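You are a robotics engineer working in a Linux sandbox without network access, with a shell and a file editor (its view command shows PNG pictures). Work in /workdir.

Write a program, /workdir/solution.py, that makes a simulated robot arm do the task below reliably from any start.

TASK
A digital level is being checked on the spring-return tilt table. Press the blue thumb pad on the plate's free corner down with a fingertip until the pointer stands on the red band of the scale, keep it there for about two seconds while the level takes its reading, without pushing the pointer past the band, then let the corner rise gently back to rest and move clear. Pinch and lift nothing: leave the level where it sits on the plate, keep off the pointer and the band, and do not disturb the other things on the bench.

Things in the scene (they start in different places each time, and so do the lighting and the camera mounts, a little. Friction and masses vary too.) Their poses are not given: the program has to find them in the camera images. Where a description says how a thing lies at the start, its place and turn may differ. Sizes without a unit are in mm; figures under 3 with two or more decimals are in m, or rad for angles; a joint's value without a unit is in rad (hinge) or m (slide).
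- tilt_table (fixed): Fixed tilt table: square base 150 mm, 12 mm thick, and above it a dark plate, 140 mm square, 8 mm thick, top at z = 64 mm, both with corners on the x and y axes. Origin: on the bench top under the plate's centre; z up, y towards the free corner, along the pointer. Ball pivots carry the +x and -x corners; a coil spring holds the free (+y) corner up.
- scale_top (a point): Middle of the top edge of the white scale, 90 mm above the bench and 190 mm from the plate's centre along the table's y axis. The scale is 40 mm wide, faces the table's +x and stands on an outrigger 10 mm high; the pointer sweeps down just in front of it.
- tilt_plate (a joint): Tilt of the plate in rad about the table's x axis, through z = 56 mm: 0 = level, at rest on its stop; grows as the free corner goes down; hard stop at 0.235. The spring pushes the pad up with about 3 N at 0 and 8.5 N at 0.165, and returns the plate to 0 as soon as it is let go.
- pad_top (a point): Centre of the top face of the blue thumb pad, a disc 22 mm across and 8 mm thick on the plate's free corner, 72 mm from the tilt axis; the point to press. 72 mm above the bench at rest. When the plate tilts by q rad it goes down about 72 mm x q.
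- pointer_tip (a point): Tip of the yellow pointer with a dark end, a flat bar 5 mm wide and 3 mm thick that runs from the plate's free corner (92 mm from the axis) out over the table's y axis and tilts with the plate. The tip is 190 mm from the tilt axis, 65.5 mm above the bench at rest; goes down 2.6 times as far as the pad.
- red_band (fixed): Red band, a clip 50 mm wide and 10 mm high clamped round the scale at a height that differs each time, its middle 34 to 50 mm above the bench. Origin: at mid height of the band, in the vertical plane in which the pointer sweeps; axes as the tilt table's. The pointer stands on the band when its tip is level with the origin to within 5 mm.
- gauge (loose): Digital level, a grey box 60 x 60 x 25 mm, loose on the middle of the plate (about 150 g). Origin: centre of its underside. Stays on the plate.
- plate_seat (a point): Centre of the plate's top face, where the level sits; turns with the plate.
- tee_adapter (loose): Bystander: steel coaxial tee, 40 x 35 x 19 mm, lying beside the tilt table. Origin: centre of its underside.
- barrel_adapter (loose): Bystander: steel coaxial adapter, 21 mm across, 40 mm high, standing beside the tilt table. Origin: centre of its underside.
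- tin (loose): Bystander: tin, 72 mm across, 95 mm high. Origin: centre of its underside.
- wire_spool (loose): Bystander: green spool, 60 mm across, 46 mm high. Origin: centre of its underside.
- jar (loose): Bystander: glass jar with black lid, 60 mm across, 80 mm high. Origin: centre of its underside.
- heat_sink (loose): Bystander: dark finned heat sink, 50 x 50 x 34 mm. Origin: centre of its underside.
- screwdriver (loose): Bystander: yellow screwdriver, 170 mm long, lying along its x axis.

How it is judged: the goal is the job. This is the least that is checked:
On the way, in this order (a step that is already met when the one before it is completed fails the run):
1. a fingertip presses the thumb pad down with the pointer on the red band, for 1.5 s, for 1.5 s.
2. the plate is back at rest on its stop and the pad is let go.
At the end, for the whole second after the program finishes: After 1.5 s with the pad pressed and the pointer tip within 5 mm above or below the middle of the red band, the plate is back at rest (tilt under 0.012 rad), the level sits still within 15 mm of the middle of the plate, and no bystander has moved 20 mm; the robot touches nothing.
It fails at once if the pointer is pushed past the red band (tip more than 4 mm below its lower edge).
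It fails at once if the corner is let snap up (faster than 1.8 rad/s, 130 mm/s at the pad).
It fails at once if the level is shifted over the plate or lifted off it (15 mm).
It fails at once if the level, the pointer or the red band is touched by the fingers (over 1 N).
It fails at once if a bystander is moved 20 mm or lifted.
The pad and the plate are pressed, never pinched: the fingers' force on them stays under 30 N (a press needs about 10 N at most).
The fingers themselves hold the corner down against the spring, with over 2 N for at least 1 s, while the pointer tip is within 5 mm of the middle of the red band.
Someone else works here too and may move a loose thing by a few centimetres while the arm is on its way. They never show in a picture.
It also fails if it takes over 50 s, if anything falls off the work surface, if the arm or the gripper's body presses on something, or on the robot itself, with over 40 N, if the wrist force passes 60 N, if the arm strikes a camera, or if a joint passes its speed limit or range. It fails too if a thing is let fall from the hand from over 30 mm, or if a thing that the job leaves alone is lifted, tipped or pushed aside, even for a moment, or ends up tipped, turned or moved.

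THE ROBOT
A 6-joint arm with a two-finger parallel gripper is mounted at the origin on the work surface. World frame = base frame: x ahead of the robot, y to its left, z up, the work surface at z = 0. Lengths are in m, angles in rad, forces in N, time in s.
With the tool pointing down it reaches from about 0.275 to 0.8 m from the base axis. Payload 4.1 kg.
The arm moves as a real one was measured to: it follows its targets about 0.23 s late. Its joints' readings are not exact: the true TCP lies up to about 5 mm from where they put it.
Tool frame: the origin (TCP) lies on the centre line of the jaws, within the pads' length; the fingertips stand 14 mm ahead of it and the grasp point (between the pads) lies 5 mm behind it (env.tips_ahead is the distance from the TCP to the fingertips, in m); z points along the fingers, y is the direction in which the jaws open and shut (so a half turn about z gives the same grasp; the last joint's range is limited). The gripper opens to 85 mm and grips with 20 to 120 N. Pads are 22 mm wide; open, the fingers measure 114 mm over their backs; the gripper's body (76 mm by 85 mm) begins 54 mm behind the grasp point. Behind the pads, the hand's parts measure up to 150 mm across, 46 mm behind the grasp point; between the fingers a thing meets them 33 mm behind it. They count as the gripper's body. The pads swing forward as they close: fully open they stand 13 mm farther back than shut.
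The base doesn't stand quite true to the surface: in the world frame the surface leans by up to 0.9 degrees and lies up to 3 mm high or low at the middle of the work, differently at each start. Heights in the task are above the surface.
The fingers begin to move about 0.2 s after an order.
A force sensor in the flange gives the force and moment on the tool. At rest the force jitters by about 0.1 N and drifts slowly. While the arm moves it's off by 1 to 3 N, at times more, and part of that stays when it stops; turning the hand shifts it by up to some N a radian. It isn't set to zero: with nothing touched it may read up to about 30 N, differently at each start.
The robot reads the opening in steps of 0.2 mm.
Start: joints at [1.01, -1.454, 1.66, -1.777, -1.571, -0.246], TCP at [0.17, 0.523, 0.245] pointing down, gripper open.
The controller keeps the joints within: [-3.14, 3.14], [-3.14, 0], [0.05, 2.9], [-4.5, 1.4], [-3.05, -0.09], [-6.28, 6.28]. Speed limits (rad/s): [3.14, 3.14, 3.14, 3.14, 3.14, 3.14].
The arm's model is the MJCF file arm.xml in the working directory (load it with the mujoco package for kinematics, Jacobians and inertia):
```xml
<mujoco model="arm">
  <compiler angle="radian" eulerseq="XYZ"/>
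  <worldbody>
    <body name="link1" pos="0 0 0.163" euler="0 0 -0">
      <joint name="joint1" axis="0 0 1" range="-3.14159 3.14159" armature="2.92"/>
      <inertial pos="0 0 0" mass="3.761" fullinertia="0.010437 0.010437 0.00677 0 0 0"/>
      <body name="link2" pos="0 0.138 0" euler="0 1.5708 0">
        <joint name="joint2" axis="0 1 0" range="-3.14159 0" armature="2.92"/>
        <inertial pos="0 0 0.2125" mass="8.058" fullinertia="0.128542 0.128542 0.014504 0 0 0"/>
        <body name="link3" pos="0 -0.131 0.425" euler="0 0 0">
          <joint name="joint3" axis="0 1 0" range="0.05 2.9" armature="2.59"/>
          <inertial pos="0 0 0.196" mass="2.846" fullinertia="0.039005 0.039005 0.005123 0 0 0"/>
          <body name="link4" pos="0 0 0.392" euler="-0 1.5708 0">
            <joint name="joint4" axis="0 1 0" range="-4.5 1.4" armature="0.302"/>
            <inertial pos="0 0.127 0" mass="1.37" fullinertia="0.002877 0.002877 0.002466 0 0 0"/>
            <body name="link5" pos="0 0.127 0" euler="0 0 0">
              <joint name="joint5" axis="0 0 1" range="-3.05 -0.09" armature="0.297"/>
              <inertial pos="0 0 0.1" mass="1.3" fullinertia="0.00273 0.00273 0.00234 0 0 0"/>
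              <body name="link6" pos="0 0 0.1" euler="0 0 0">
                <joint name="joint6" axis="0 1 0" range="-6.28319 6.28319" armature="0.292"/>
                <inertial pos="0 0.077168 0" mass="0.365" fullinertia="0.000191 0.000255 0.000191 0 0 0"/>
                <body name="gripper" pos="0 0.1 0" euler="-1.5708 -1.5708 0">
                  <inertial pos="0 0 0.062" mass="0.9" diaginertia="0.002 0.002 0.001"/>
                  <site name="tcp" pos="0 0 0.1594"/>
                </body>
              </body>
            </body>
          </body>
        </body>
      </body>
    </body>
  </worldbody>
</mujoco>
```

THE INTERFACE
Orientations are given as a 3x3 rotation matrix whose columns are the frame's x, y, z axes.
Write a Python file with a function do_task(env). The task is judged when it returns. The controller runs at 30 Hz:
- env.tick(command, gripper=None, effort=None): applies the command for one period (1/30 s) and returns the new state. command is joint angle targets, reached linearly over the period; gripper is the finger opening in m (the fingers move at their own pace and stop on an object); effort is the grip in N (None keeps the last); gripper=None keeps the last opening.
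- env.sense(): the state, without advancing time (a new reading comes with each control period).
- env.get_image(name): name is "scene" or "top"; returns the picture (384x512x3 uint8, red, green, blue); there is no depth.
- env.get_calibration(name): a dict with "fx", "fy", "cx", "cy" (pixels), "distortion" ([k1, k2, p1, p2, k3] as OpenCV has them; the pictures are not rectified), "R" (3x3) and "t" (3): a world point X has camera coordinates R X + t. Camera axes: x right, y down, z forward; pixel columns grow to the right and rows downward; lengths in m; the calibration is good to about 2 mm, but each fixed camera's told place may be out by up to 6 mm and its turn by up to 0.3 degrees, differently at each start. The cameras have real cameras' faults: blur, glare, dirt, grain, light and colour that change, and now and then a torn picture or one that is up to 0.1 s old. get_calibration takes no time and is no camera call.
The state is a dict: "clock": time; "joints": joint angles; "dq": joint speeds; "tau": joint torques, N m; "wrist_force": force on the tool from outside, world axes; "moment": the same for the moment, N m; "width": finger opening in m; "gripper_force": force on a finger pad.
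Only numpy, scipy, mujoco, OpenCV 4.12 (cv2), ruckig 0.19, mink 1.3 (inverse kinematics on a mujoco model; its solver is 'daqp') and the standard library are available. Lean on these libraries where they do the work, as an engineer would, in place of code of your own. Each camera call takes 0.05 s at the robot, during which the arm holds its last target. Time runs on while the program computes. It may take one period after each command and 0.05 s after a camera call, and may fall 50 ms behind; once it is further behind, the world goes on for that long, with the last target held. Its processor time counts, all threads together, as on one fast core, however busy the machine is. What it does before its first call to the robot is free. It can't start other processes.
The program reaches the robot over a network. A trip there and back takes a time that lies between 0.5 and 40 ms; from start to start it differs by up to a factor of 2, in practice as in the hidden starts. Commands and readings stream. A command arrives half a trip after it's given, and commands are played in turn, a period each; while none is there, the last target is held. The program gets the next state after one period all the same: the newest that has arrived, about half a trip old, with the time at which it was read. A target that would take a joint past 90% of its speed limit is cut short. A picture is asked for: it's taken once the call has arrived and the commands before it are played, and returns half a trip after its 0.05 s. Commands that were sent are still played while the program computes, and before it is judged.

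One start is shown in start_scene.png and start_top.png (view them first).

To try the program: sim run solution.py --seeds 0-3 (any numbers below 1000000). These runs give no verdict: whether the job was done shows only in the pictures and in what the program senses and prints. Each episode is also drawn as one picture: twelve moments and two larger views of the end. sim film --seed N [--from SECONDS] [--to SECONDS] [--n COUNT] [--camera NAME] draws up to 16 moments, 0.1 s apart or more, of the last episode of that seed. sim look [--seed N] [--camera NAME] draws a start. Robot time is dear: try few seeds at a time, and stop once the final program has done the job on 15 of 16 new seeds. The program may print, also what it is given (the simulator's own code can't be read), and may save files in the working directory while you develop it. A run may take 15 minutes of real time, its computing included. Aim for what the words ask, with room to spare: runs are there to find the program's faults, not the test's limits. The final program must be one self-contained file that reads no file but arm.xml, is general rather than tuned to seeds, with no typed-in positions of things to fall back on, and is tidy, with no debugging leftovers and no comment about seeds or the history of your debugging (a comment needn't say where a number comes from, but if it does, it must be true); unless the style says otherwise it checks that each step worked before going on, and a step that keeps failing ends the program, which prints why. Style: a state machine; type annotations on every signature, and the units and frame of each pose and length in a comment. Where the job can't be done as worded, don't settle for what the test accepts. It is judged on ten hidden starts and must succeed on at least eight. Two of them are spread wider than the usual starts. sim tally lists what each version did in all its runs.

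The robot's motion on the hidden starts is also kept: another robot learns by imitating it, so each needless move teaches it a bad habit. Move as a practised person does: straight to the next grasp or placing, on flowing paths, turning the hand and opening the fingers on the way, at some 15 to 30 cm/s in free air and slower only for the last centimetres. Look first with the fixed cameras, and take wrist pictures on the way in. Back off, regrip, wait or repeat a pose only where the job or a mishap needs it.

View /workdir/start_scene.png

View /workdir/start_top.png

```bash
cd /workdir; ls -la; sim --help; sim run --help; sim look --help; sim film --help; nproc; python -c "import matplotlib" 
```

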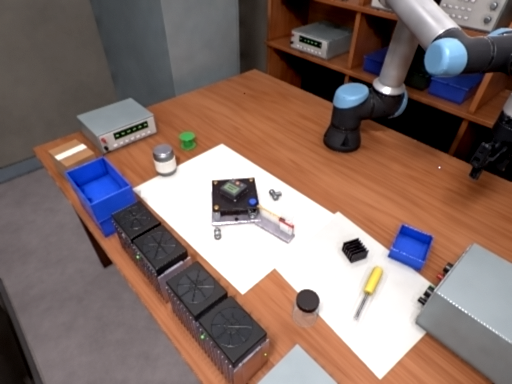

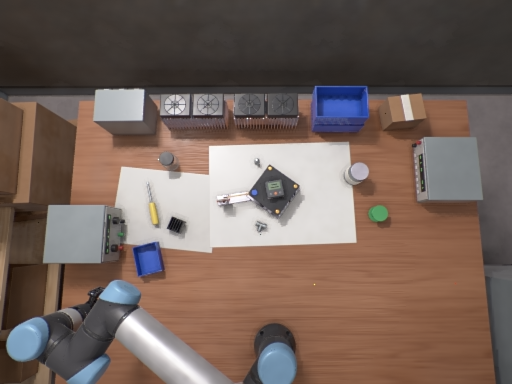

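```text
total 444
drwxr-xr-x  3 agent agent   4096 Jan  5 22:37 .
drwxr-xr-x 23 root  root    4096 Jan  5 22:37 ..
-rw-r--r--  1 agent agent   1908 Jan  1  1970 arm.xml
drwxr-xr-x  2 agent agent   4096 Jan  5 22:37 pics
-rw-r--r--  1 agent agent 245995 Jan  1  1970 start_scene.png
-rw-r--r--  1 agent agent 186190 Jan  1  1970 start_top.png
usage: sim [-h] {run,look,film,tally} ...

positional arguments:
  {run,look,film,tally}

options:
  -h, --help            show this help message and exit
usage: sim run [-h] [--seeds SEEDS] [--film] program

positional arguments:
  program

options:
  -h, --help     show this help message and exit
  --seeds SEEDS
  --film
usage: sim look [-h] [--seed SEED] [--camera CAMERA]

options:
  -h, --help       show this help message and exit
  --seed SEED
  --camera CAMERA
usage: sim film [-h] [--seed SEED] [--from START] [--to STOP] [--n N]
                [--camera CAMERA]

options:
  -h, --help       show this help message and exit
  --seed SEED
  --from START
  --to STOP
  --n N
  --camera CAMERA
4
Traceback (most recent call last):
  File "<string>", line 1, in <module>
    import matplotlib
ModuleNotFoundError: No module named 'matplotlib'
```

```bash
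cd /workdir; mkdir -p data; cat > cap.py <<'E'
import numpy as np, pickle, hashlib
def do_task(env):
    d={'cal':{n:env.get_calibration(n) for n in('scene','top')}}
    d['img']={n:[env.get_image(n) for _ in range(5)] for n in('scene','top')}
    d['s']=env.sense()
    h=hashlib.md5(d['img']['top'][0].tobytes()).hexdigest()[:6]
    pickle.dump(d,open(f'data/{h}.pkl','wb'))
    print(h,d['cal'],d['s'],env.tips_ahead, [a for a in dir(env) if a[0]!='_'])
E
time sim run cap.py --seeds 0-3; ls data pics; sim look --seed 5; sim look --seed 5 --camera top;  sim look --seed 5 --camera foo
```

```text
seed 0: ran (1.83 s)
  peaks (forces smoothed over 0.04 s; joint_speed as a share of its limit): {'wrist_N': 0.02, 'joint_speed': 0.0}
  printed:
    d678da {'scene': {'fx': 338.62399999999997, 'fy': 338.62399999999997, 'cx': 255.5, 'cy': 191.5, 'distortion': array([-0.05,  0.06,  0.  ,  0.  ,  0.  ]), 'R': array([[-0.77253562,  0.63481954,  0.01388785],
           [ 0.4256997 ,  0.53403033, -0.73047339],
           [-0.47113531, -0.55840466, -0.68279994]]), 't': array([ 0.37516349, -0.19602205,  1.36314077])}, 'top': {'fx': 313.576, 'fy': 313.208, 'cx': 259.348, 'cy': 194.332, 'distortion': array([-5.293e-02,  5.821e-02,  7.000e-05,  2.400e-04, -1.911e-02]), 'R': array([[-0.00731425, -0.99995217, -0.0064927 ],
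           [-0.98745171,  0.0082468 , -0.15770577],
           [ 0.15775177,  0.00525773, -0.9874648 ]]), 't': array([0.03748671, 0.54841908, 1.1381407 ])}} {'clock': 0.5333, 'joints': array([ 1.009896, -1.4535  ,  1.659996, -1.777296, -1.5708  , -0.246096]), 'dq': array([-6.30262777e-05,  4.98368704e-04,  1.62342462e-03, -1.08470697e-03,
            1.34018606e-03, -7.64174044e-04]), 'tau': array([-5.63443977e-02, -2.84968636e+01, -2.26157688e+01, -2.49466810e+00,
            8.66845872e-03,  2.71919739e-02]), 'wrist_force': array([  3.33074019,   6.48779753, -10.35688051]), 'moment': array([ 0.15834754, -0.19996485, -0.07285443]), 'gripper_force': 0.0, 'width': 0.08533} 0.014 ['PlanningError', 'get_calibration', 'get_image', 'sense', 'tick', 'tips_ahead']
seed 1: ran (1.83 s)
  peaks (forces smoothed over 0.04 s; joint_speed as a share of its limit): {'wrist_N': 0.02, 'joint_speed': 0.0}
  printed:
    202e96 {'scene': {'fx': 338.62399999999997, 'fy': 338.62399999999997, 'cx': 255.5, 'cy': 191.5, 'distortion': array([-0.05,  0.06,  0.  ,  0.  ,  0.  ]), 'R': array([[-0.75389357,  0.65682644,  0.01495018],
           [ 0.42894527,  0.50931686, -0.74605783],
           [-0.49764489, -0.5560354 , -0.66571331]]), 't': array([ 0.36057424, -0.20849041,  1.3381363 ])}, 'top': {'fx': 313.576, 'fy': 313.208, 'cx': 259.348, 'cy': 194.332, 'distortion': array([-5.293e-02,  5.821e-02,  7.000e-05,  2.400e-04, -1.911e-02]), 'R': array([[-1.99592373e-02, -9.99796297e-01, -2.99872975e-03],
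           [-9.87818422e-01,  2.01829071e-02, -1.54296517e-01],
           [ 1.54325610e-01, -1.17440318e-04, -9.88020036e-01]]), 't': array([0.05953202, 0.5443381 , 1.16093489])}} {'clock': 0.5333, 'joints': array([ 1.009896, -1.4535  ,  1.659996, -1.777296, -1.5708  , -0.246096]), 'dq': array([ 5.66225324e-04, -6.72192831e-04,  8.33098348e-04,  1.86489861e-04,
            1.09420379e-05, -4.17527958e-04]), 'tau': array([-4.07450686e-01, -2.79356123e+01, -2.27135917e+01, -2.50684847e+00,
           -5.55134373e-02,  1.13449904e-02]), 'wrist_force': array([ 0.63697312, -6.07441763, -2.89286465]), 'moment': array([-0.06583421,  0.02135657, -0.07344335]), 'gripper_force': 0.0, 'width': 0.08533} 0.014 ['PlanningError', 'get_calibration', 'get_image', 'sense', 'tick', 'tips_ahead']
seed 2: ran (1.84 s)
  peaks (forces smoothed over 0.04 s; joint_speed as a share of its limit): {'wrist_N': 0.02, 'joint_speed': 0.0}
  printed:
    45143a {'scene': {'fx': 338.62399999999997, 'fy': 338.62399999999997, 'cx': 255.5, 'cy': 191.5, 'distortion': array([-0.05,  0.06,  0.  ,  0.  ,  0.  ]), 'R': array([[-0.76528062,  0.64354264, -0.0140869 ],
           [ 0.44123243,  0.5085143 , -0.73941   ],
           [-0.46867848, -0.57207174, -0.67310802]]), 't': array([ 0.3940344 , -0.20966686,  1.3623824 ])}, 'top': {'fx': 313.576, 'fy': 313.208, 'cx': 259.348, 'cy': 194.332, 'distortion': array([-5.293e-02,  5.821e-02,  7.000e-05,  2.400e-04, -1.911e-02]), 'R': array([[ 0.014384  , -0.99975258,  0.01696712],
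           [-0.98624278, -0.0169802 , -0.16442887],
           [ 0.16467629, -0.01436855, -0.98624301]]), 't': array([0.02576002, 0.55146054, 1.1591329 ])}} {'clock': 0.5417, 'joints': array([ 1.009896, -1.4535  ,  1.660008, -1.777296, -1.5708  , -0.246096]), 'dq': array([ 6.11921696e-04, -1.01645463e-05,  1.07319485e-03,  7.47365745e-04,
            3.24160167e-04,  3.46174797e-04]), 'tau': array([ 5.66209743e-02, -2.86132058e+01, -2.25936688e+01, -2.48103567e+00,
           -3.23179199e-02, -4.49834288e-03]), 'wrist_force': array([-0.27800112, -2.35455844, -9.15514694]), 'moment': array([ 0.07028767,  0.12689901, -0.02711423]), 'gripper_force': 0.0, 'width': 0.08533} 0.014 ['PlanningError', 'get_calibration', 'get_image', 'sense', 'tick', 'tips_ahead']
seed 3: ran (1.83 s)
  peaks (forces smoothed over 0.04 s; joint_speed as a share of its limit): {'wrist_N': 0.02, 'joint_speed': 0.0}
  printed:
    b2cb0f {'scene': {'fx': 338.62399999999997, 'fy': 338.62399999999997, 'cx': 255.5, 'cy': 191.5, 'distortion': array([-0.05,  0.06,  0.  ,  0.  ,  0.  ]), 'R': array([[-0.76410297,  0.64492017, -0.01498761],
           [ 0.44790677,  0.51367458, -0.73179092],
           [-0.46424797, -0.56587667, -0.68136438]]), 't': array([ 0.39186945, -0.21418998,  1.35069778])}, 'top': {'fx': 313.576, 'fy': 313.208, 'cx': 259.348, 'cy': 194.332, 'distortion': array([-5.293e-02,  5.821e-02,  7.000e-05,  2.400e-04, -1.911e-02]), 'R': array([[ 0.02336452, -0.99966582, -0.01106081],
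           [-0.9888999 , -0.02148617, -0.14702154],
           [ 0.14673475,  0.01437312, -0.98907145]]), 't': array([0.0478959 , 0.52845772, 1.16481234])}} {'clock': 0.5333, 'joints': array([ 1.009896, -1.4535  ,  1.659996, -1.777296, -1.5708  , -0.246096]), 'dq': array([-9.55217679e-04,  1.18259266e-04,  1.62545768e-03, -9.68243955e-04,
            3.04524850e-04, -7.44601008e-05]), 'tau': array([ 4.69827853e-01, -2.86774746e+01, -2.25938646e+01, -2.48573784e+00,
            1.52644027e-02,  4.67136319e-04]), 'wrist_force': array([ 3.43372547, -0.16889631,  0.48992292]), 'moment': array([ 0.00491439, -0.04190567, -0.0208959 ]), 'gripper_force': 0.0, 'width': 0.08533} 0.014 ['PlanningError', 'get_calibration', 'get_image', 'sense', 'tick', 'tips_ahead']
4 run
data:
202e96.pkl
45143a.pkl
b2cb0f.pkl
d678da.pkl

pics:
picture: /workdir/pics/look_1.png
picture: /workdir/pics/look_2.png

real	0m4.335s
user	0m0.015s
sys	0m0.004s
refused: cameras: scene, top
```

```bash
cd /workdir; mv data/d678da.pkl data/s0.pkl; mv data/202e96.pkl data/s1.pkl; mv data/45143a.pkl data/s2.pkl; mv data/b2cb0f.pkl data/s3.pkl
sed -i 's/^    print(h.*/    print("H",h)/' cap.py
sim run cap.py --seeds 4-15 | awk '/^seed/{s=$2; sub(":","",s)} /^    H/{print "mv data/"$2".pkl data/s"s".pkl"}' | sh; ls data
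cat > crop.py <<'E'
import pickle,cv2,numpy as np
for cam,hw in(('scene',64),('top',64)):
  T=[]
  for s in range(16):
    d=pickle.load(open(f'data/s{s}.pkl','rb'));c=d['cal'][cam]
    p=c['R']@[.55,.02,.04]+c['t'];u=int(p[0]/p[2]*c['fx']+c['cx']);v=int(p[1]/p[2]*c['fy']+c['cy'])
    im=np.median(d['img'][cam],0).astype(np.uint8)[v-56:v+56,u-80:u+80]
    T.append(cv2.resize(im,None,fx=3,fy=3,interpolation=cv2.INTER_CUBIC))
  cv2.imwrite(f'pics/all_{cam}.png',np.vstack([np.hstack(T[i:i+4]) for i in range(0,16,4)])[...,::-1])
E
python crop.py
```

View /workdir/pics/all_scene.png

View /workdir/pics/all_top.png

```text
s0.pkl
s1.pkl
s10.pkl
s11.pkl
s12.pkl
s13.pkl
s14.pkl
s15.pkl
s2.pkl
s3.pkl
s4.pkl
s5.pkl
s6.pkl
s7.pkl
s8.pkl
s9.pkl
```

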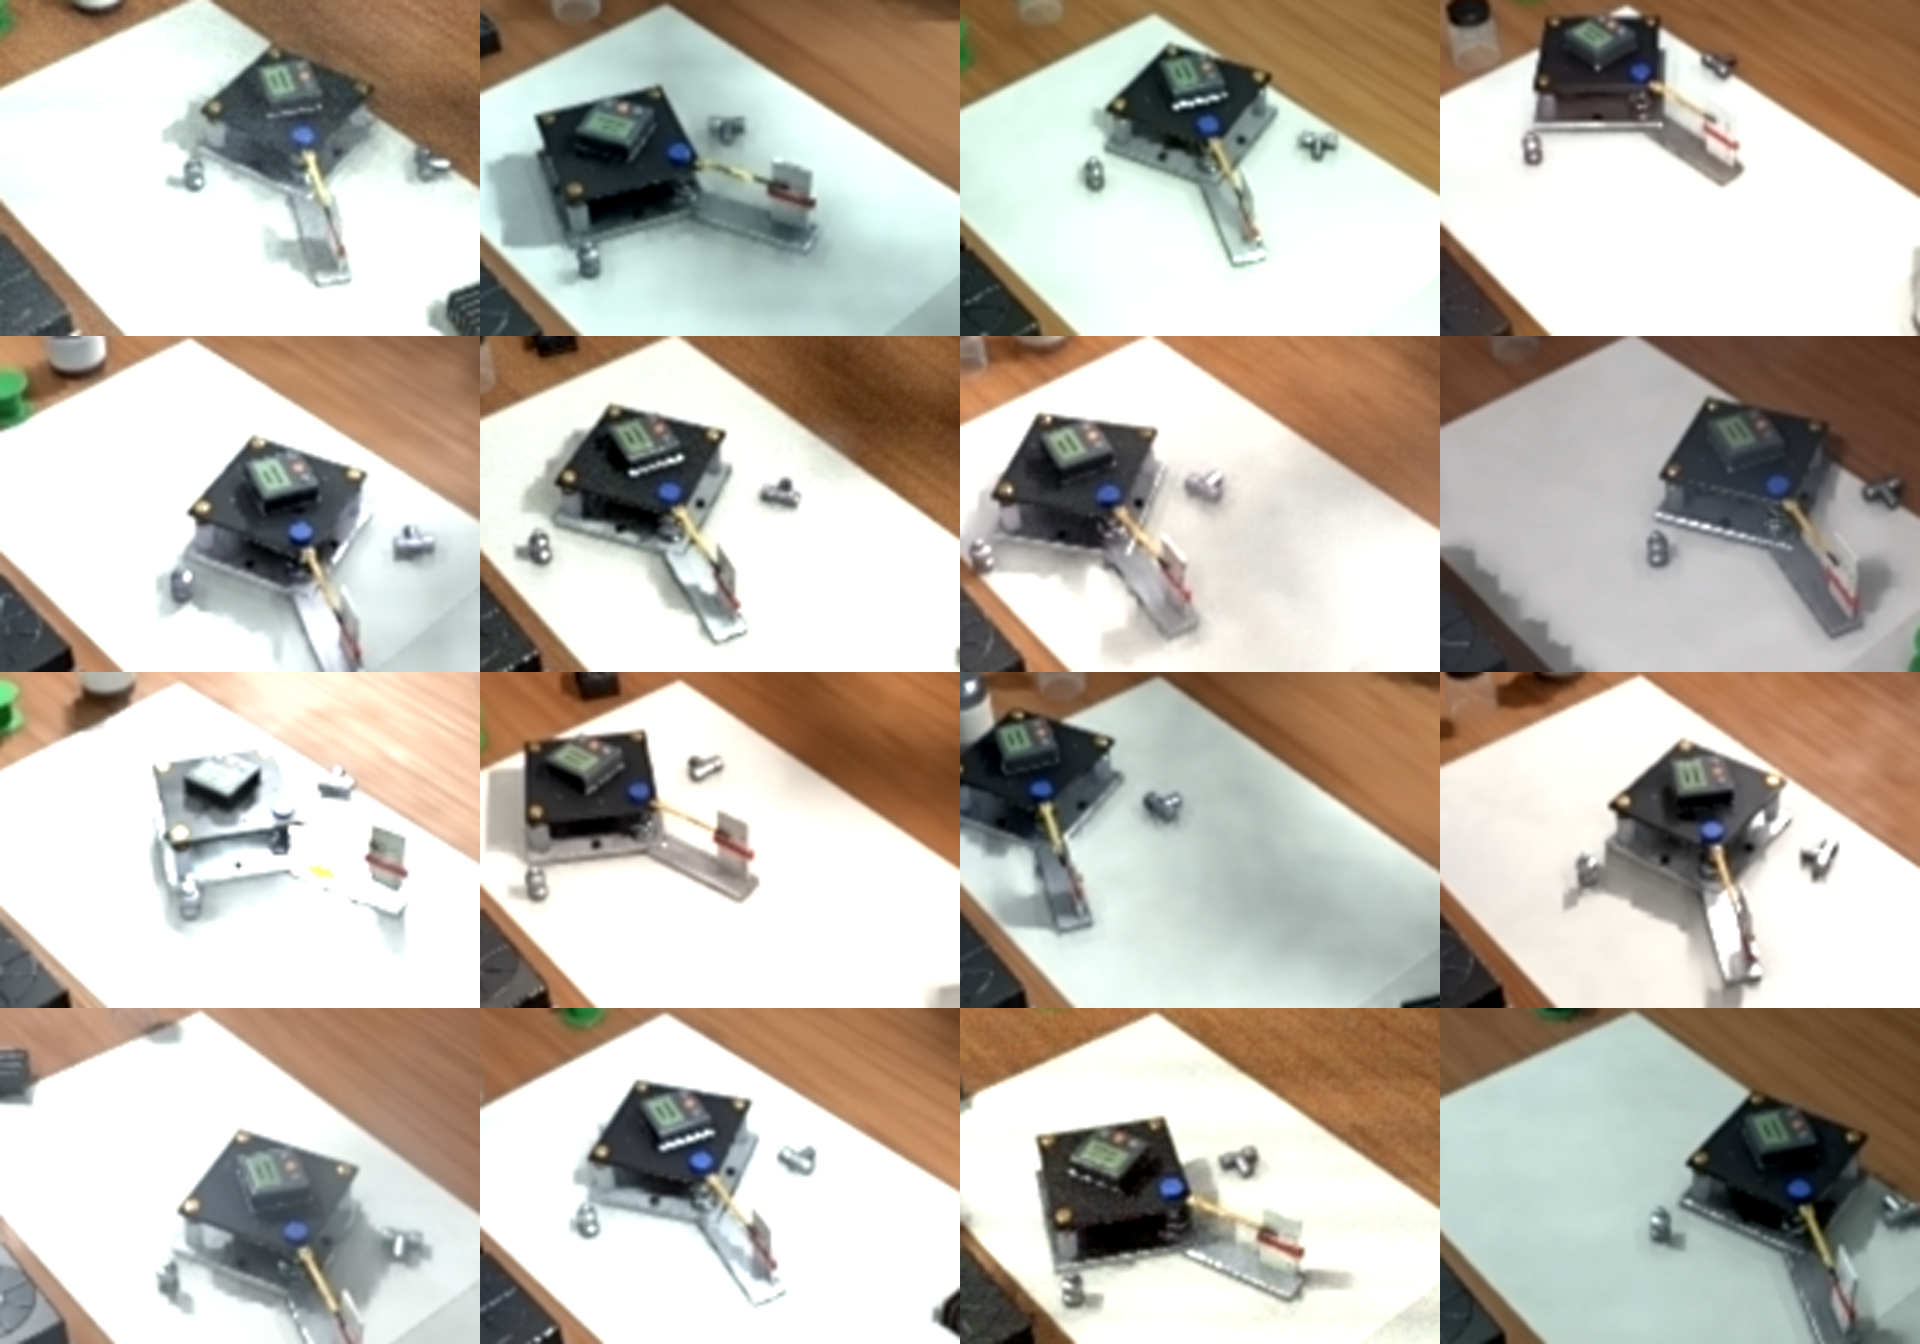

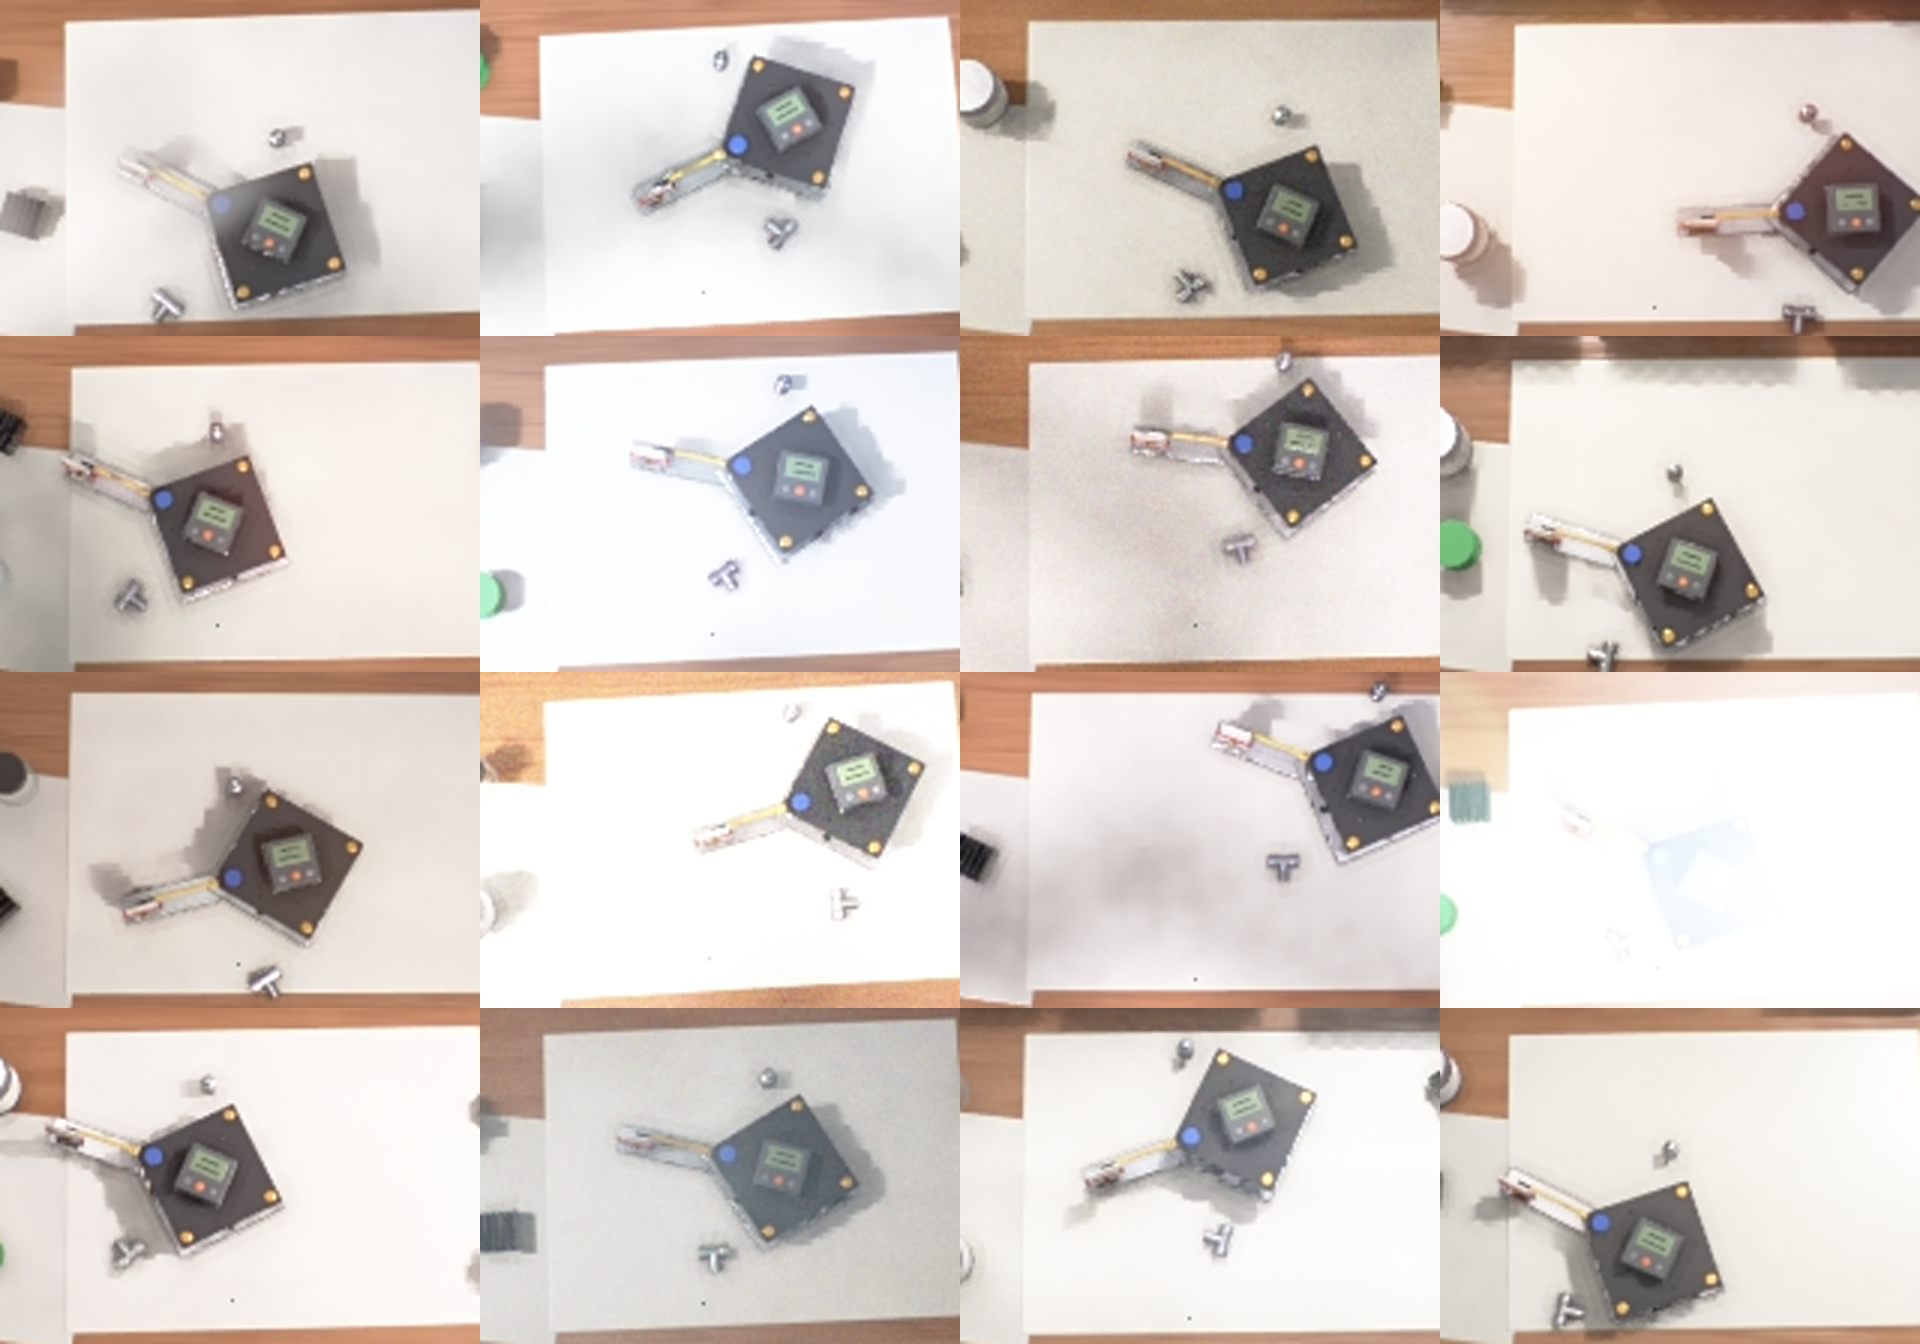

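```bash
cd /workdir; cat > crop2.py <<'E'
import pickle,cv2,numpy as np
B=[(335,235),(792,195),(1245,220),(1720,135),(350,635),(728,595),(1180,585),(1842,590),(385,865),(733,845),(1075,885),(1745,935),(345,1320),(762,1255),(1280,1245),(1845,1300)]
T=[]
for s in range(16):
    cam='scene'
    d=pickle.load(open(f'data/s{s}.pkl','rb'));c=d['cal'][cam]
    p=c['R']@[.55,.02,.04]+c['t'];u=int(p[0]/p[2]*c['fx']+c['cx']);v=int(p[1]/p[2]*c['fy']+c['cy'])
    u+=B[s][0]%480//3-80; v+=B[s][1]%336//3-56
    im=np.mean(d['img'][cam],0).astype(np.uint8)[v-26:v+18,u-26:u+18]
    T.append(cv2.resize(im,None,fx=10,fy=10,interpolation=cv2.INTER_NEAREST))
    for cam in('scene','top'):
        I=np.array(d['img'][cam]).astype(float)
        print(s,cam,I.mean((1,2,3)).round(1),np.abs(I-np.median(I,0)).mean((1,2,3)).round(1))
cv2.imwrite(f'pics/z.png',np.vstack([np.hstack(T[i:i+4]) for i in range(0,16,4)])[...,::-1])
E
python crop2.py; ls pics; sim film --seed 1 --n 2
```

View /workdir/pics/z.png

```text
0 scene [107.3 107.5 105.9 106.  105.4] [7.4 7.2 8.5 7.1 7.3]
0 top [129.3 129.3 129.3 129.3 129.3] [0.1 0.1 0.1 0.1 0.1]
1 scene [90.5 90.4 90.9 90.4 91. ] [1.1 2.5 2.2 1.4 3.2]
1 top [149. 149. 149. 149. 149.] [0.2 0.3 0.2 0.2 0.3]
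2 scene [ 99.   99.9 101.1  98.7 100.2] [1.5 1.3 2.2 1.6 1.8]
2 top [111.8 111.9 112.  111.9 112. ] [3.2 3.1 3.3 3.2 3.2]
3 scene [101.6 102.3 104.6 101.5 103. ] [1.1 1.7 2.3 1.3 2.5]
3 top [113.2 112.7 113.1 113.  112.8] [0.8 0.8 0.8 0.8 0.8]
4 scene [97.5 98.  97.  97.5 99.7] [1.9 4.7 4.  2.5 6. ]
4 top [113.3 113.3 113.4 113.3 113.3] [1.3 3.  3.  1.9 4.6]
5 scene [88.1 89.2 87.1 89.3 88.2] [3.3 3.4 3.5 3.3 3.2]
5 top [145.3 145.3 145.3 145.3 145.3] [0.1 0.1 0.1 0.1 0.1]
6 scene [98.3 98.9 98.4 98.3 98.4] [2.  2.1 2.  2.  2. ]
6 top [124.2 124.  123.6 124.1 123.9] [4.2 4.6 4.5 4.4 5.2]
7 scene [69.1 70.  69.8 69.9 69.8] [0.7 0.8 0.7 0.6 0.9]
7 top [124.6 124.5 124.6 124.6 124.6] [0.2 0.5 0.4 0.3 0.6]
8 scene [104.3 104.3 104.3 104.3 104.3] [0.3 0.3 0.3 0.3 0.3]
8 top [104.1 104.5 104.  104.6 104.4] [6.1 2.7 4.5 4.6 1.7]
9 scene [103.3 103.3 103.3 103.4 103.3] [0.7 0.7 0.7 0.7 0.7]
9 top [174.3 174.1 173.7 174.  174.1] [4.9 4.9 4.9 4.9 4.8]
10 scene [87.6 87.6 88.5 87.6 87.7] [0.6 0.6 0.9 0.6 0.6]
10 top [136.2 136.2 136.3 136.2 136.2] [0.8 0.8 0.8 0.8 0.8]
11 scene [72.  71.7 72.  70.3 72.6] [0.3 0.3 0.3 1.6 0.7]
11 top [189.2 184.9 187.2 183.9 184.5] [10.3 13.2 15.3 12.9 12.3]
12 scene [107.7 107.5 105.9 107.4 107.4] [0.9 0.7 1.4 0.6 0.9]
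12 top [136.9 137.  136.8 136.8 136.8] [0.8 0.9 0.9 0.9 0.8]
13 scene [107.4 109.  109.  108.9 108.9] [1.4 0.7 0.7 0.7 0.7]
13 top [106.7 106.5 106.5 106.6 106.5] [2.8 2.8 2.8 2.8 2.8]
14 scene [ 99.4  99.   98.8 100.1 100.7] [11.5 11.8 14.2 11.5 11.7]
14 top [126.1 125.  125.5 126.  125. ] [13.9  5.8  8.9  9.3  4.4]
15 scene [72.5 71.7 72.8 72.2 72.1] [1.5 1.5 1.9 1.5 1.5]
15 top [123.4 123.5 123.5 123.4 123.5] [0.6 0.6 0.6 0.6 0.6]
all_scene.png
all_top.png
look_1.png
look_2.png
z.png
picture: /workdir/pics/part_0_1.png
```

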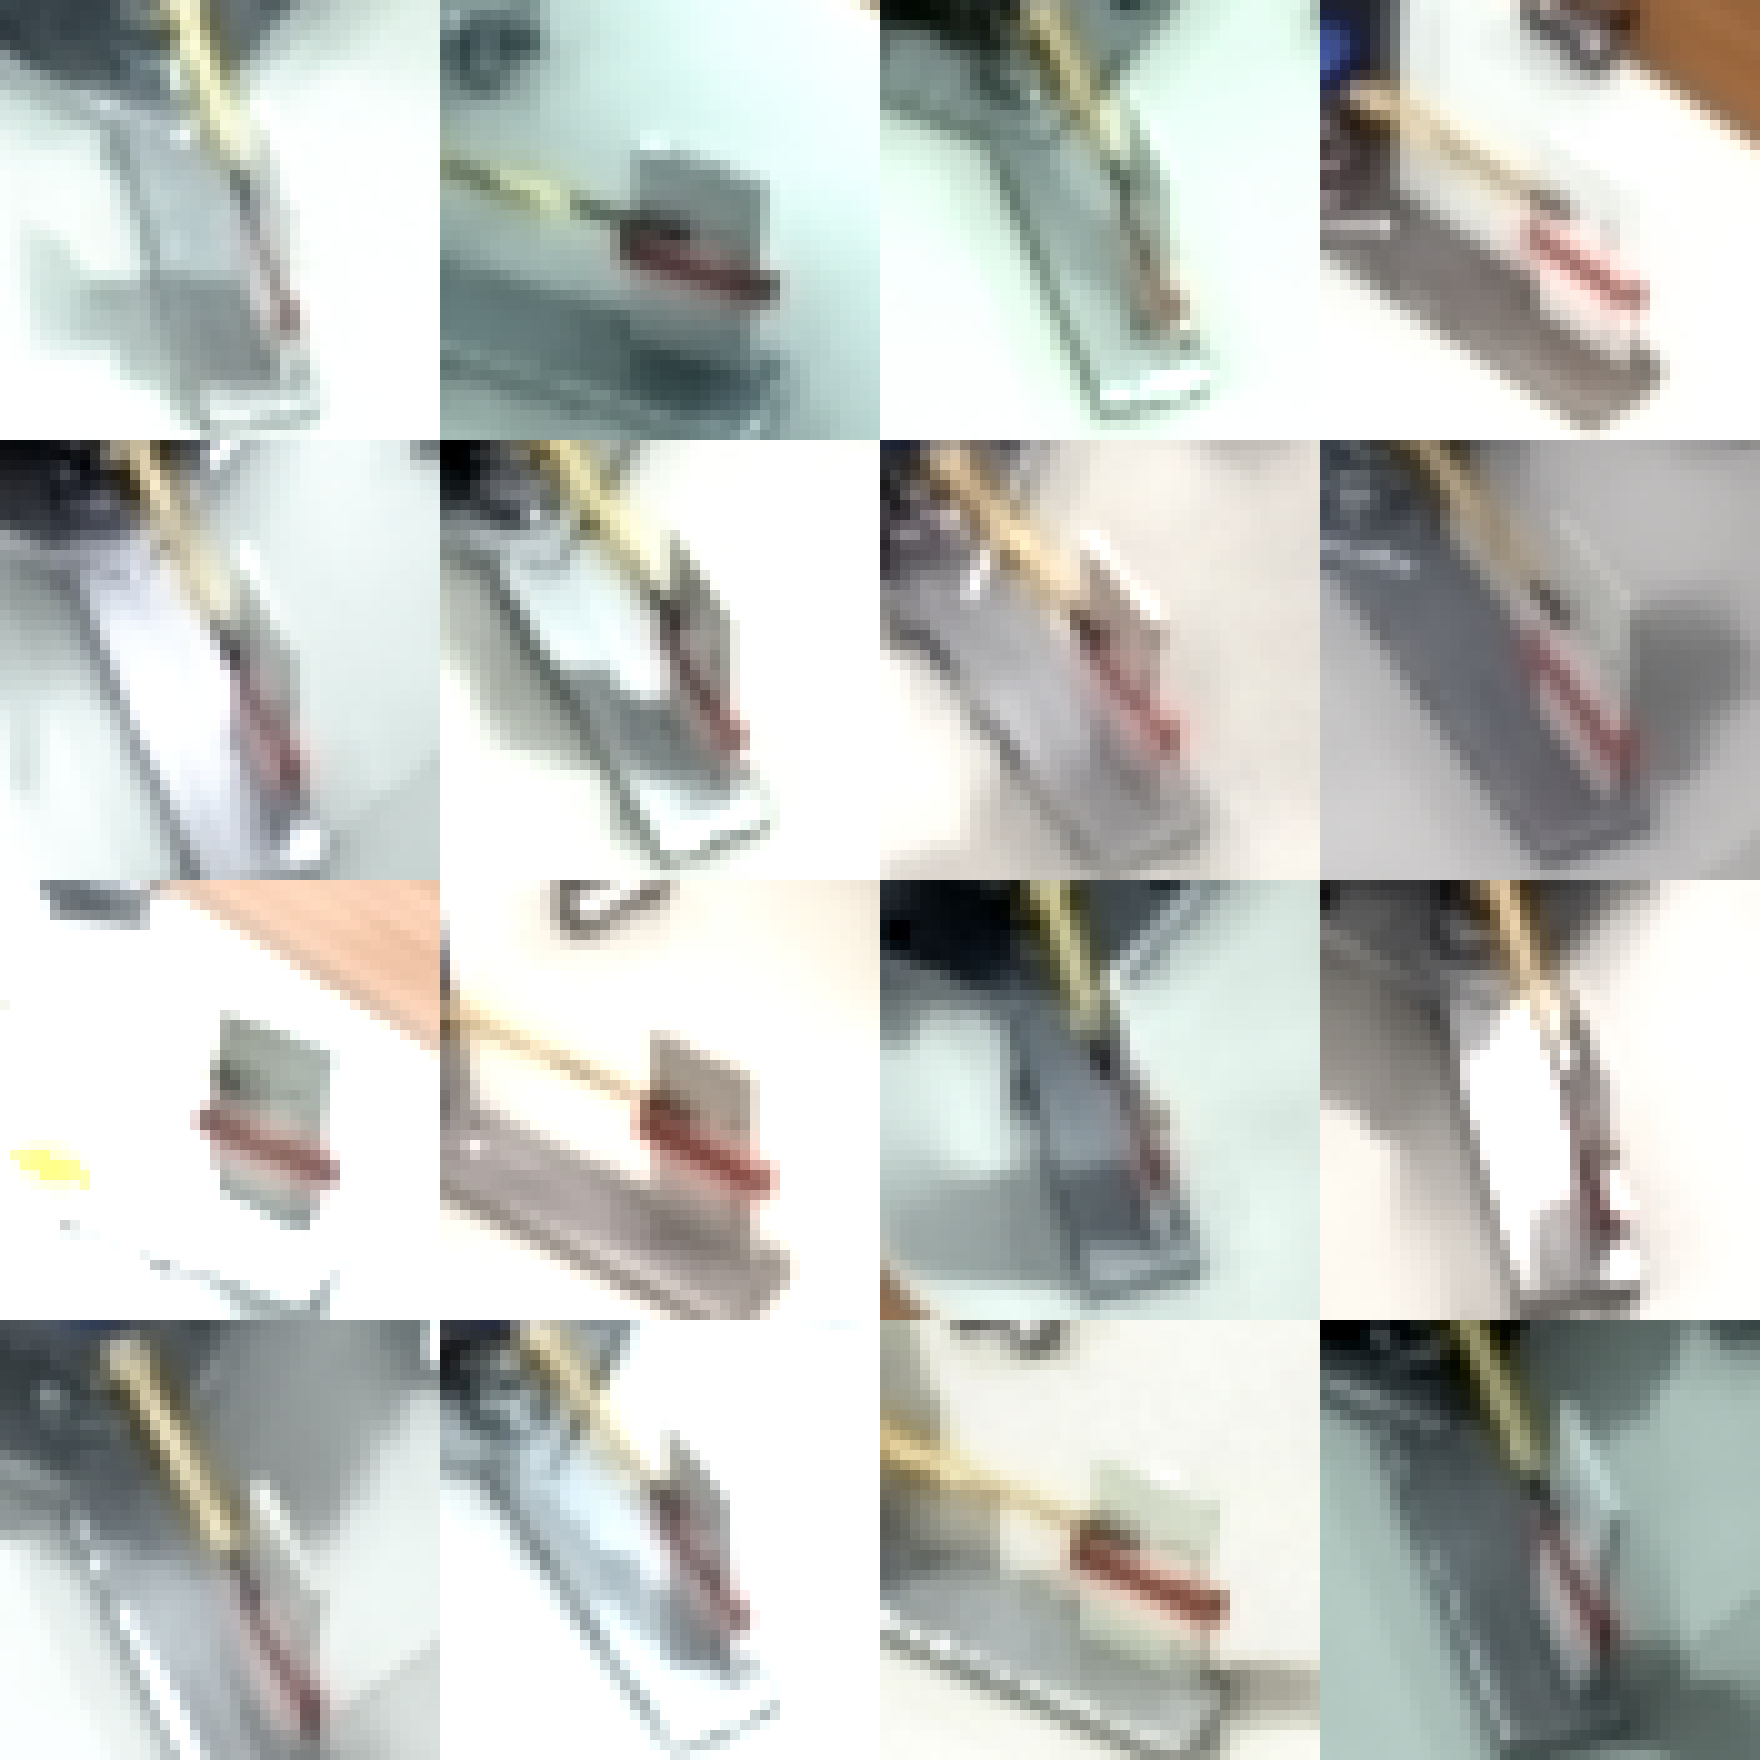

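View /workdir/pics/part_0_1.png

```bash
cd /workdir; cat > crop3.py <<'E'
import pickle,cv2,numpy as np
R=[]
for s,cam in((11,'top'),(14,'top'),(14,'scene'),(4,'scene'),(0,'scene'),(8,'top')):
    d=pickle.load(open(f'data/s{s}.pkl','rb'));c=d['cal'][cam]
    p=c['R']@[.55,.02,.04]+c['t'];u=int(p[0]/p[2]*c['fx']+c['cx']);v=int(p[1]/p[2]*c['fy']+c['cy'])
    R.append(np.hstack([cv2.resize(im[v-40:v+56,u-64:u+64],None,fx=3,fy=3,interpolation=cv2.INTER_NEAREST) for im in d['img'][cam]]))
    g=[cv2.cvtColor(i,cv2.COLOR_RGB2GRAY).astype(np.float32) for i in d['img'][cam]]
    print(s,cam,[cv2.findTransformECC(g[0],x,np.eye(2,3,dtype=np.float32),cv2.MOTION_EUCLIDEAN)[1][:,1:].ravel().round(3)[[0,1,3]] for x in g[1:]])
cv2.imwrite('pics/z.png',np.vstack(R)[...,::-1])
E
python crop3.py
```

View /workdir/pics/z.png

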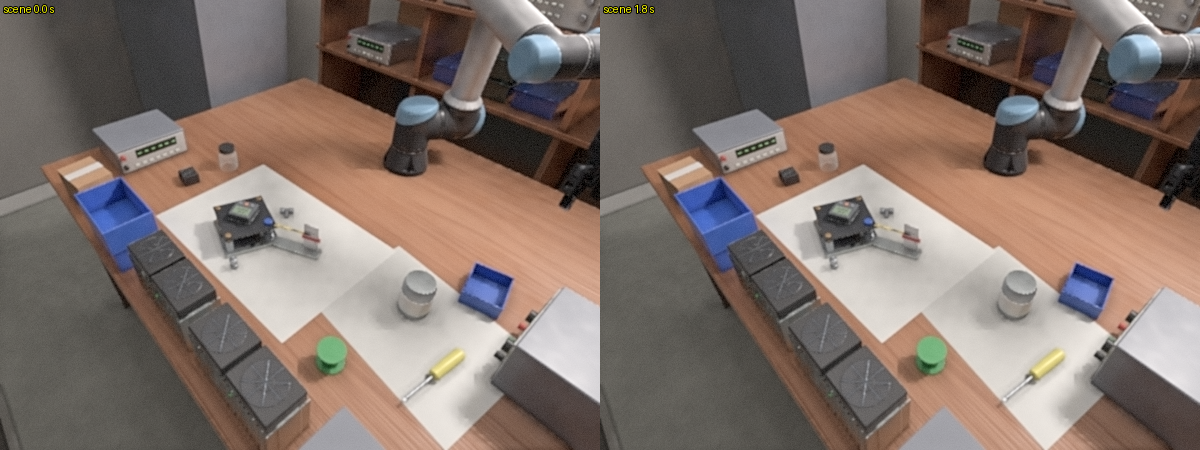

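```text
11 top [array([ 0.001, -0.132, -0.022], dtype=float32), array([-0.001,  0.307,  0.217], dtype=float32), array([ 0.001, -0.101,  0.161], dtype=float32), array([-0.   ,  0.265,  0.356], dtype=float32)]
14 top [array([-0.   ,  0.023,  0.258], dtype=float32), array([-0.   ,  0.024,  0.261], dtype=float32), array([ 0.   , -0.021,  0.034], dtype=float32), array([-0.   ,  0.032,  0.313], dtype=float32)]
14 scene [array([-0.001,  0.111, -0.59 ], dtype=float32), array([ 0.001, -0.098,  0.744], dtype=float32), array([-0.001,  0.122, -0.388], dtype=float32), array([ 0.001, -0.073,  0.714], dtype=float32)]
4 scene [array([ 0.   , -0.05 , -0.032], dtype=float32), array([0.   , 0.001, 0.043], dtype=float32), array([ 0.   , -0.023, -0.009], dtype=float32), array([ 0.   , -0.035,  0.048], dtype=float32)]
0 scene [array([-0.   ,  0.016, -0.259], dtype=float32), array([ 0.   , -0.006,  0.236], dtype=float32), array([-0.   ,  0.014, -0.194], dtype=float32), array([0.   , 0.007, 0.193], dtype=float32)]
8 top [array([-0.   ,  0.019, -0.212], dtype=float32), array([-0.   ,  0.042,  0.002], dtype=float32), array([ 0.   , -0.035, -0.258], dtype=float32), array([-0.   ,  0.026, -0.132], dtype=float32)]
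```

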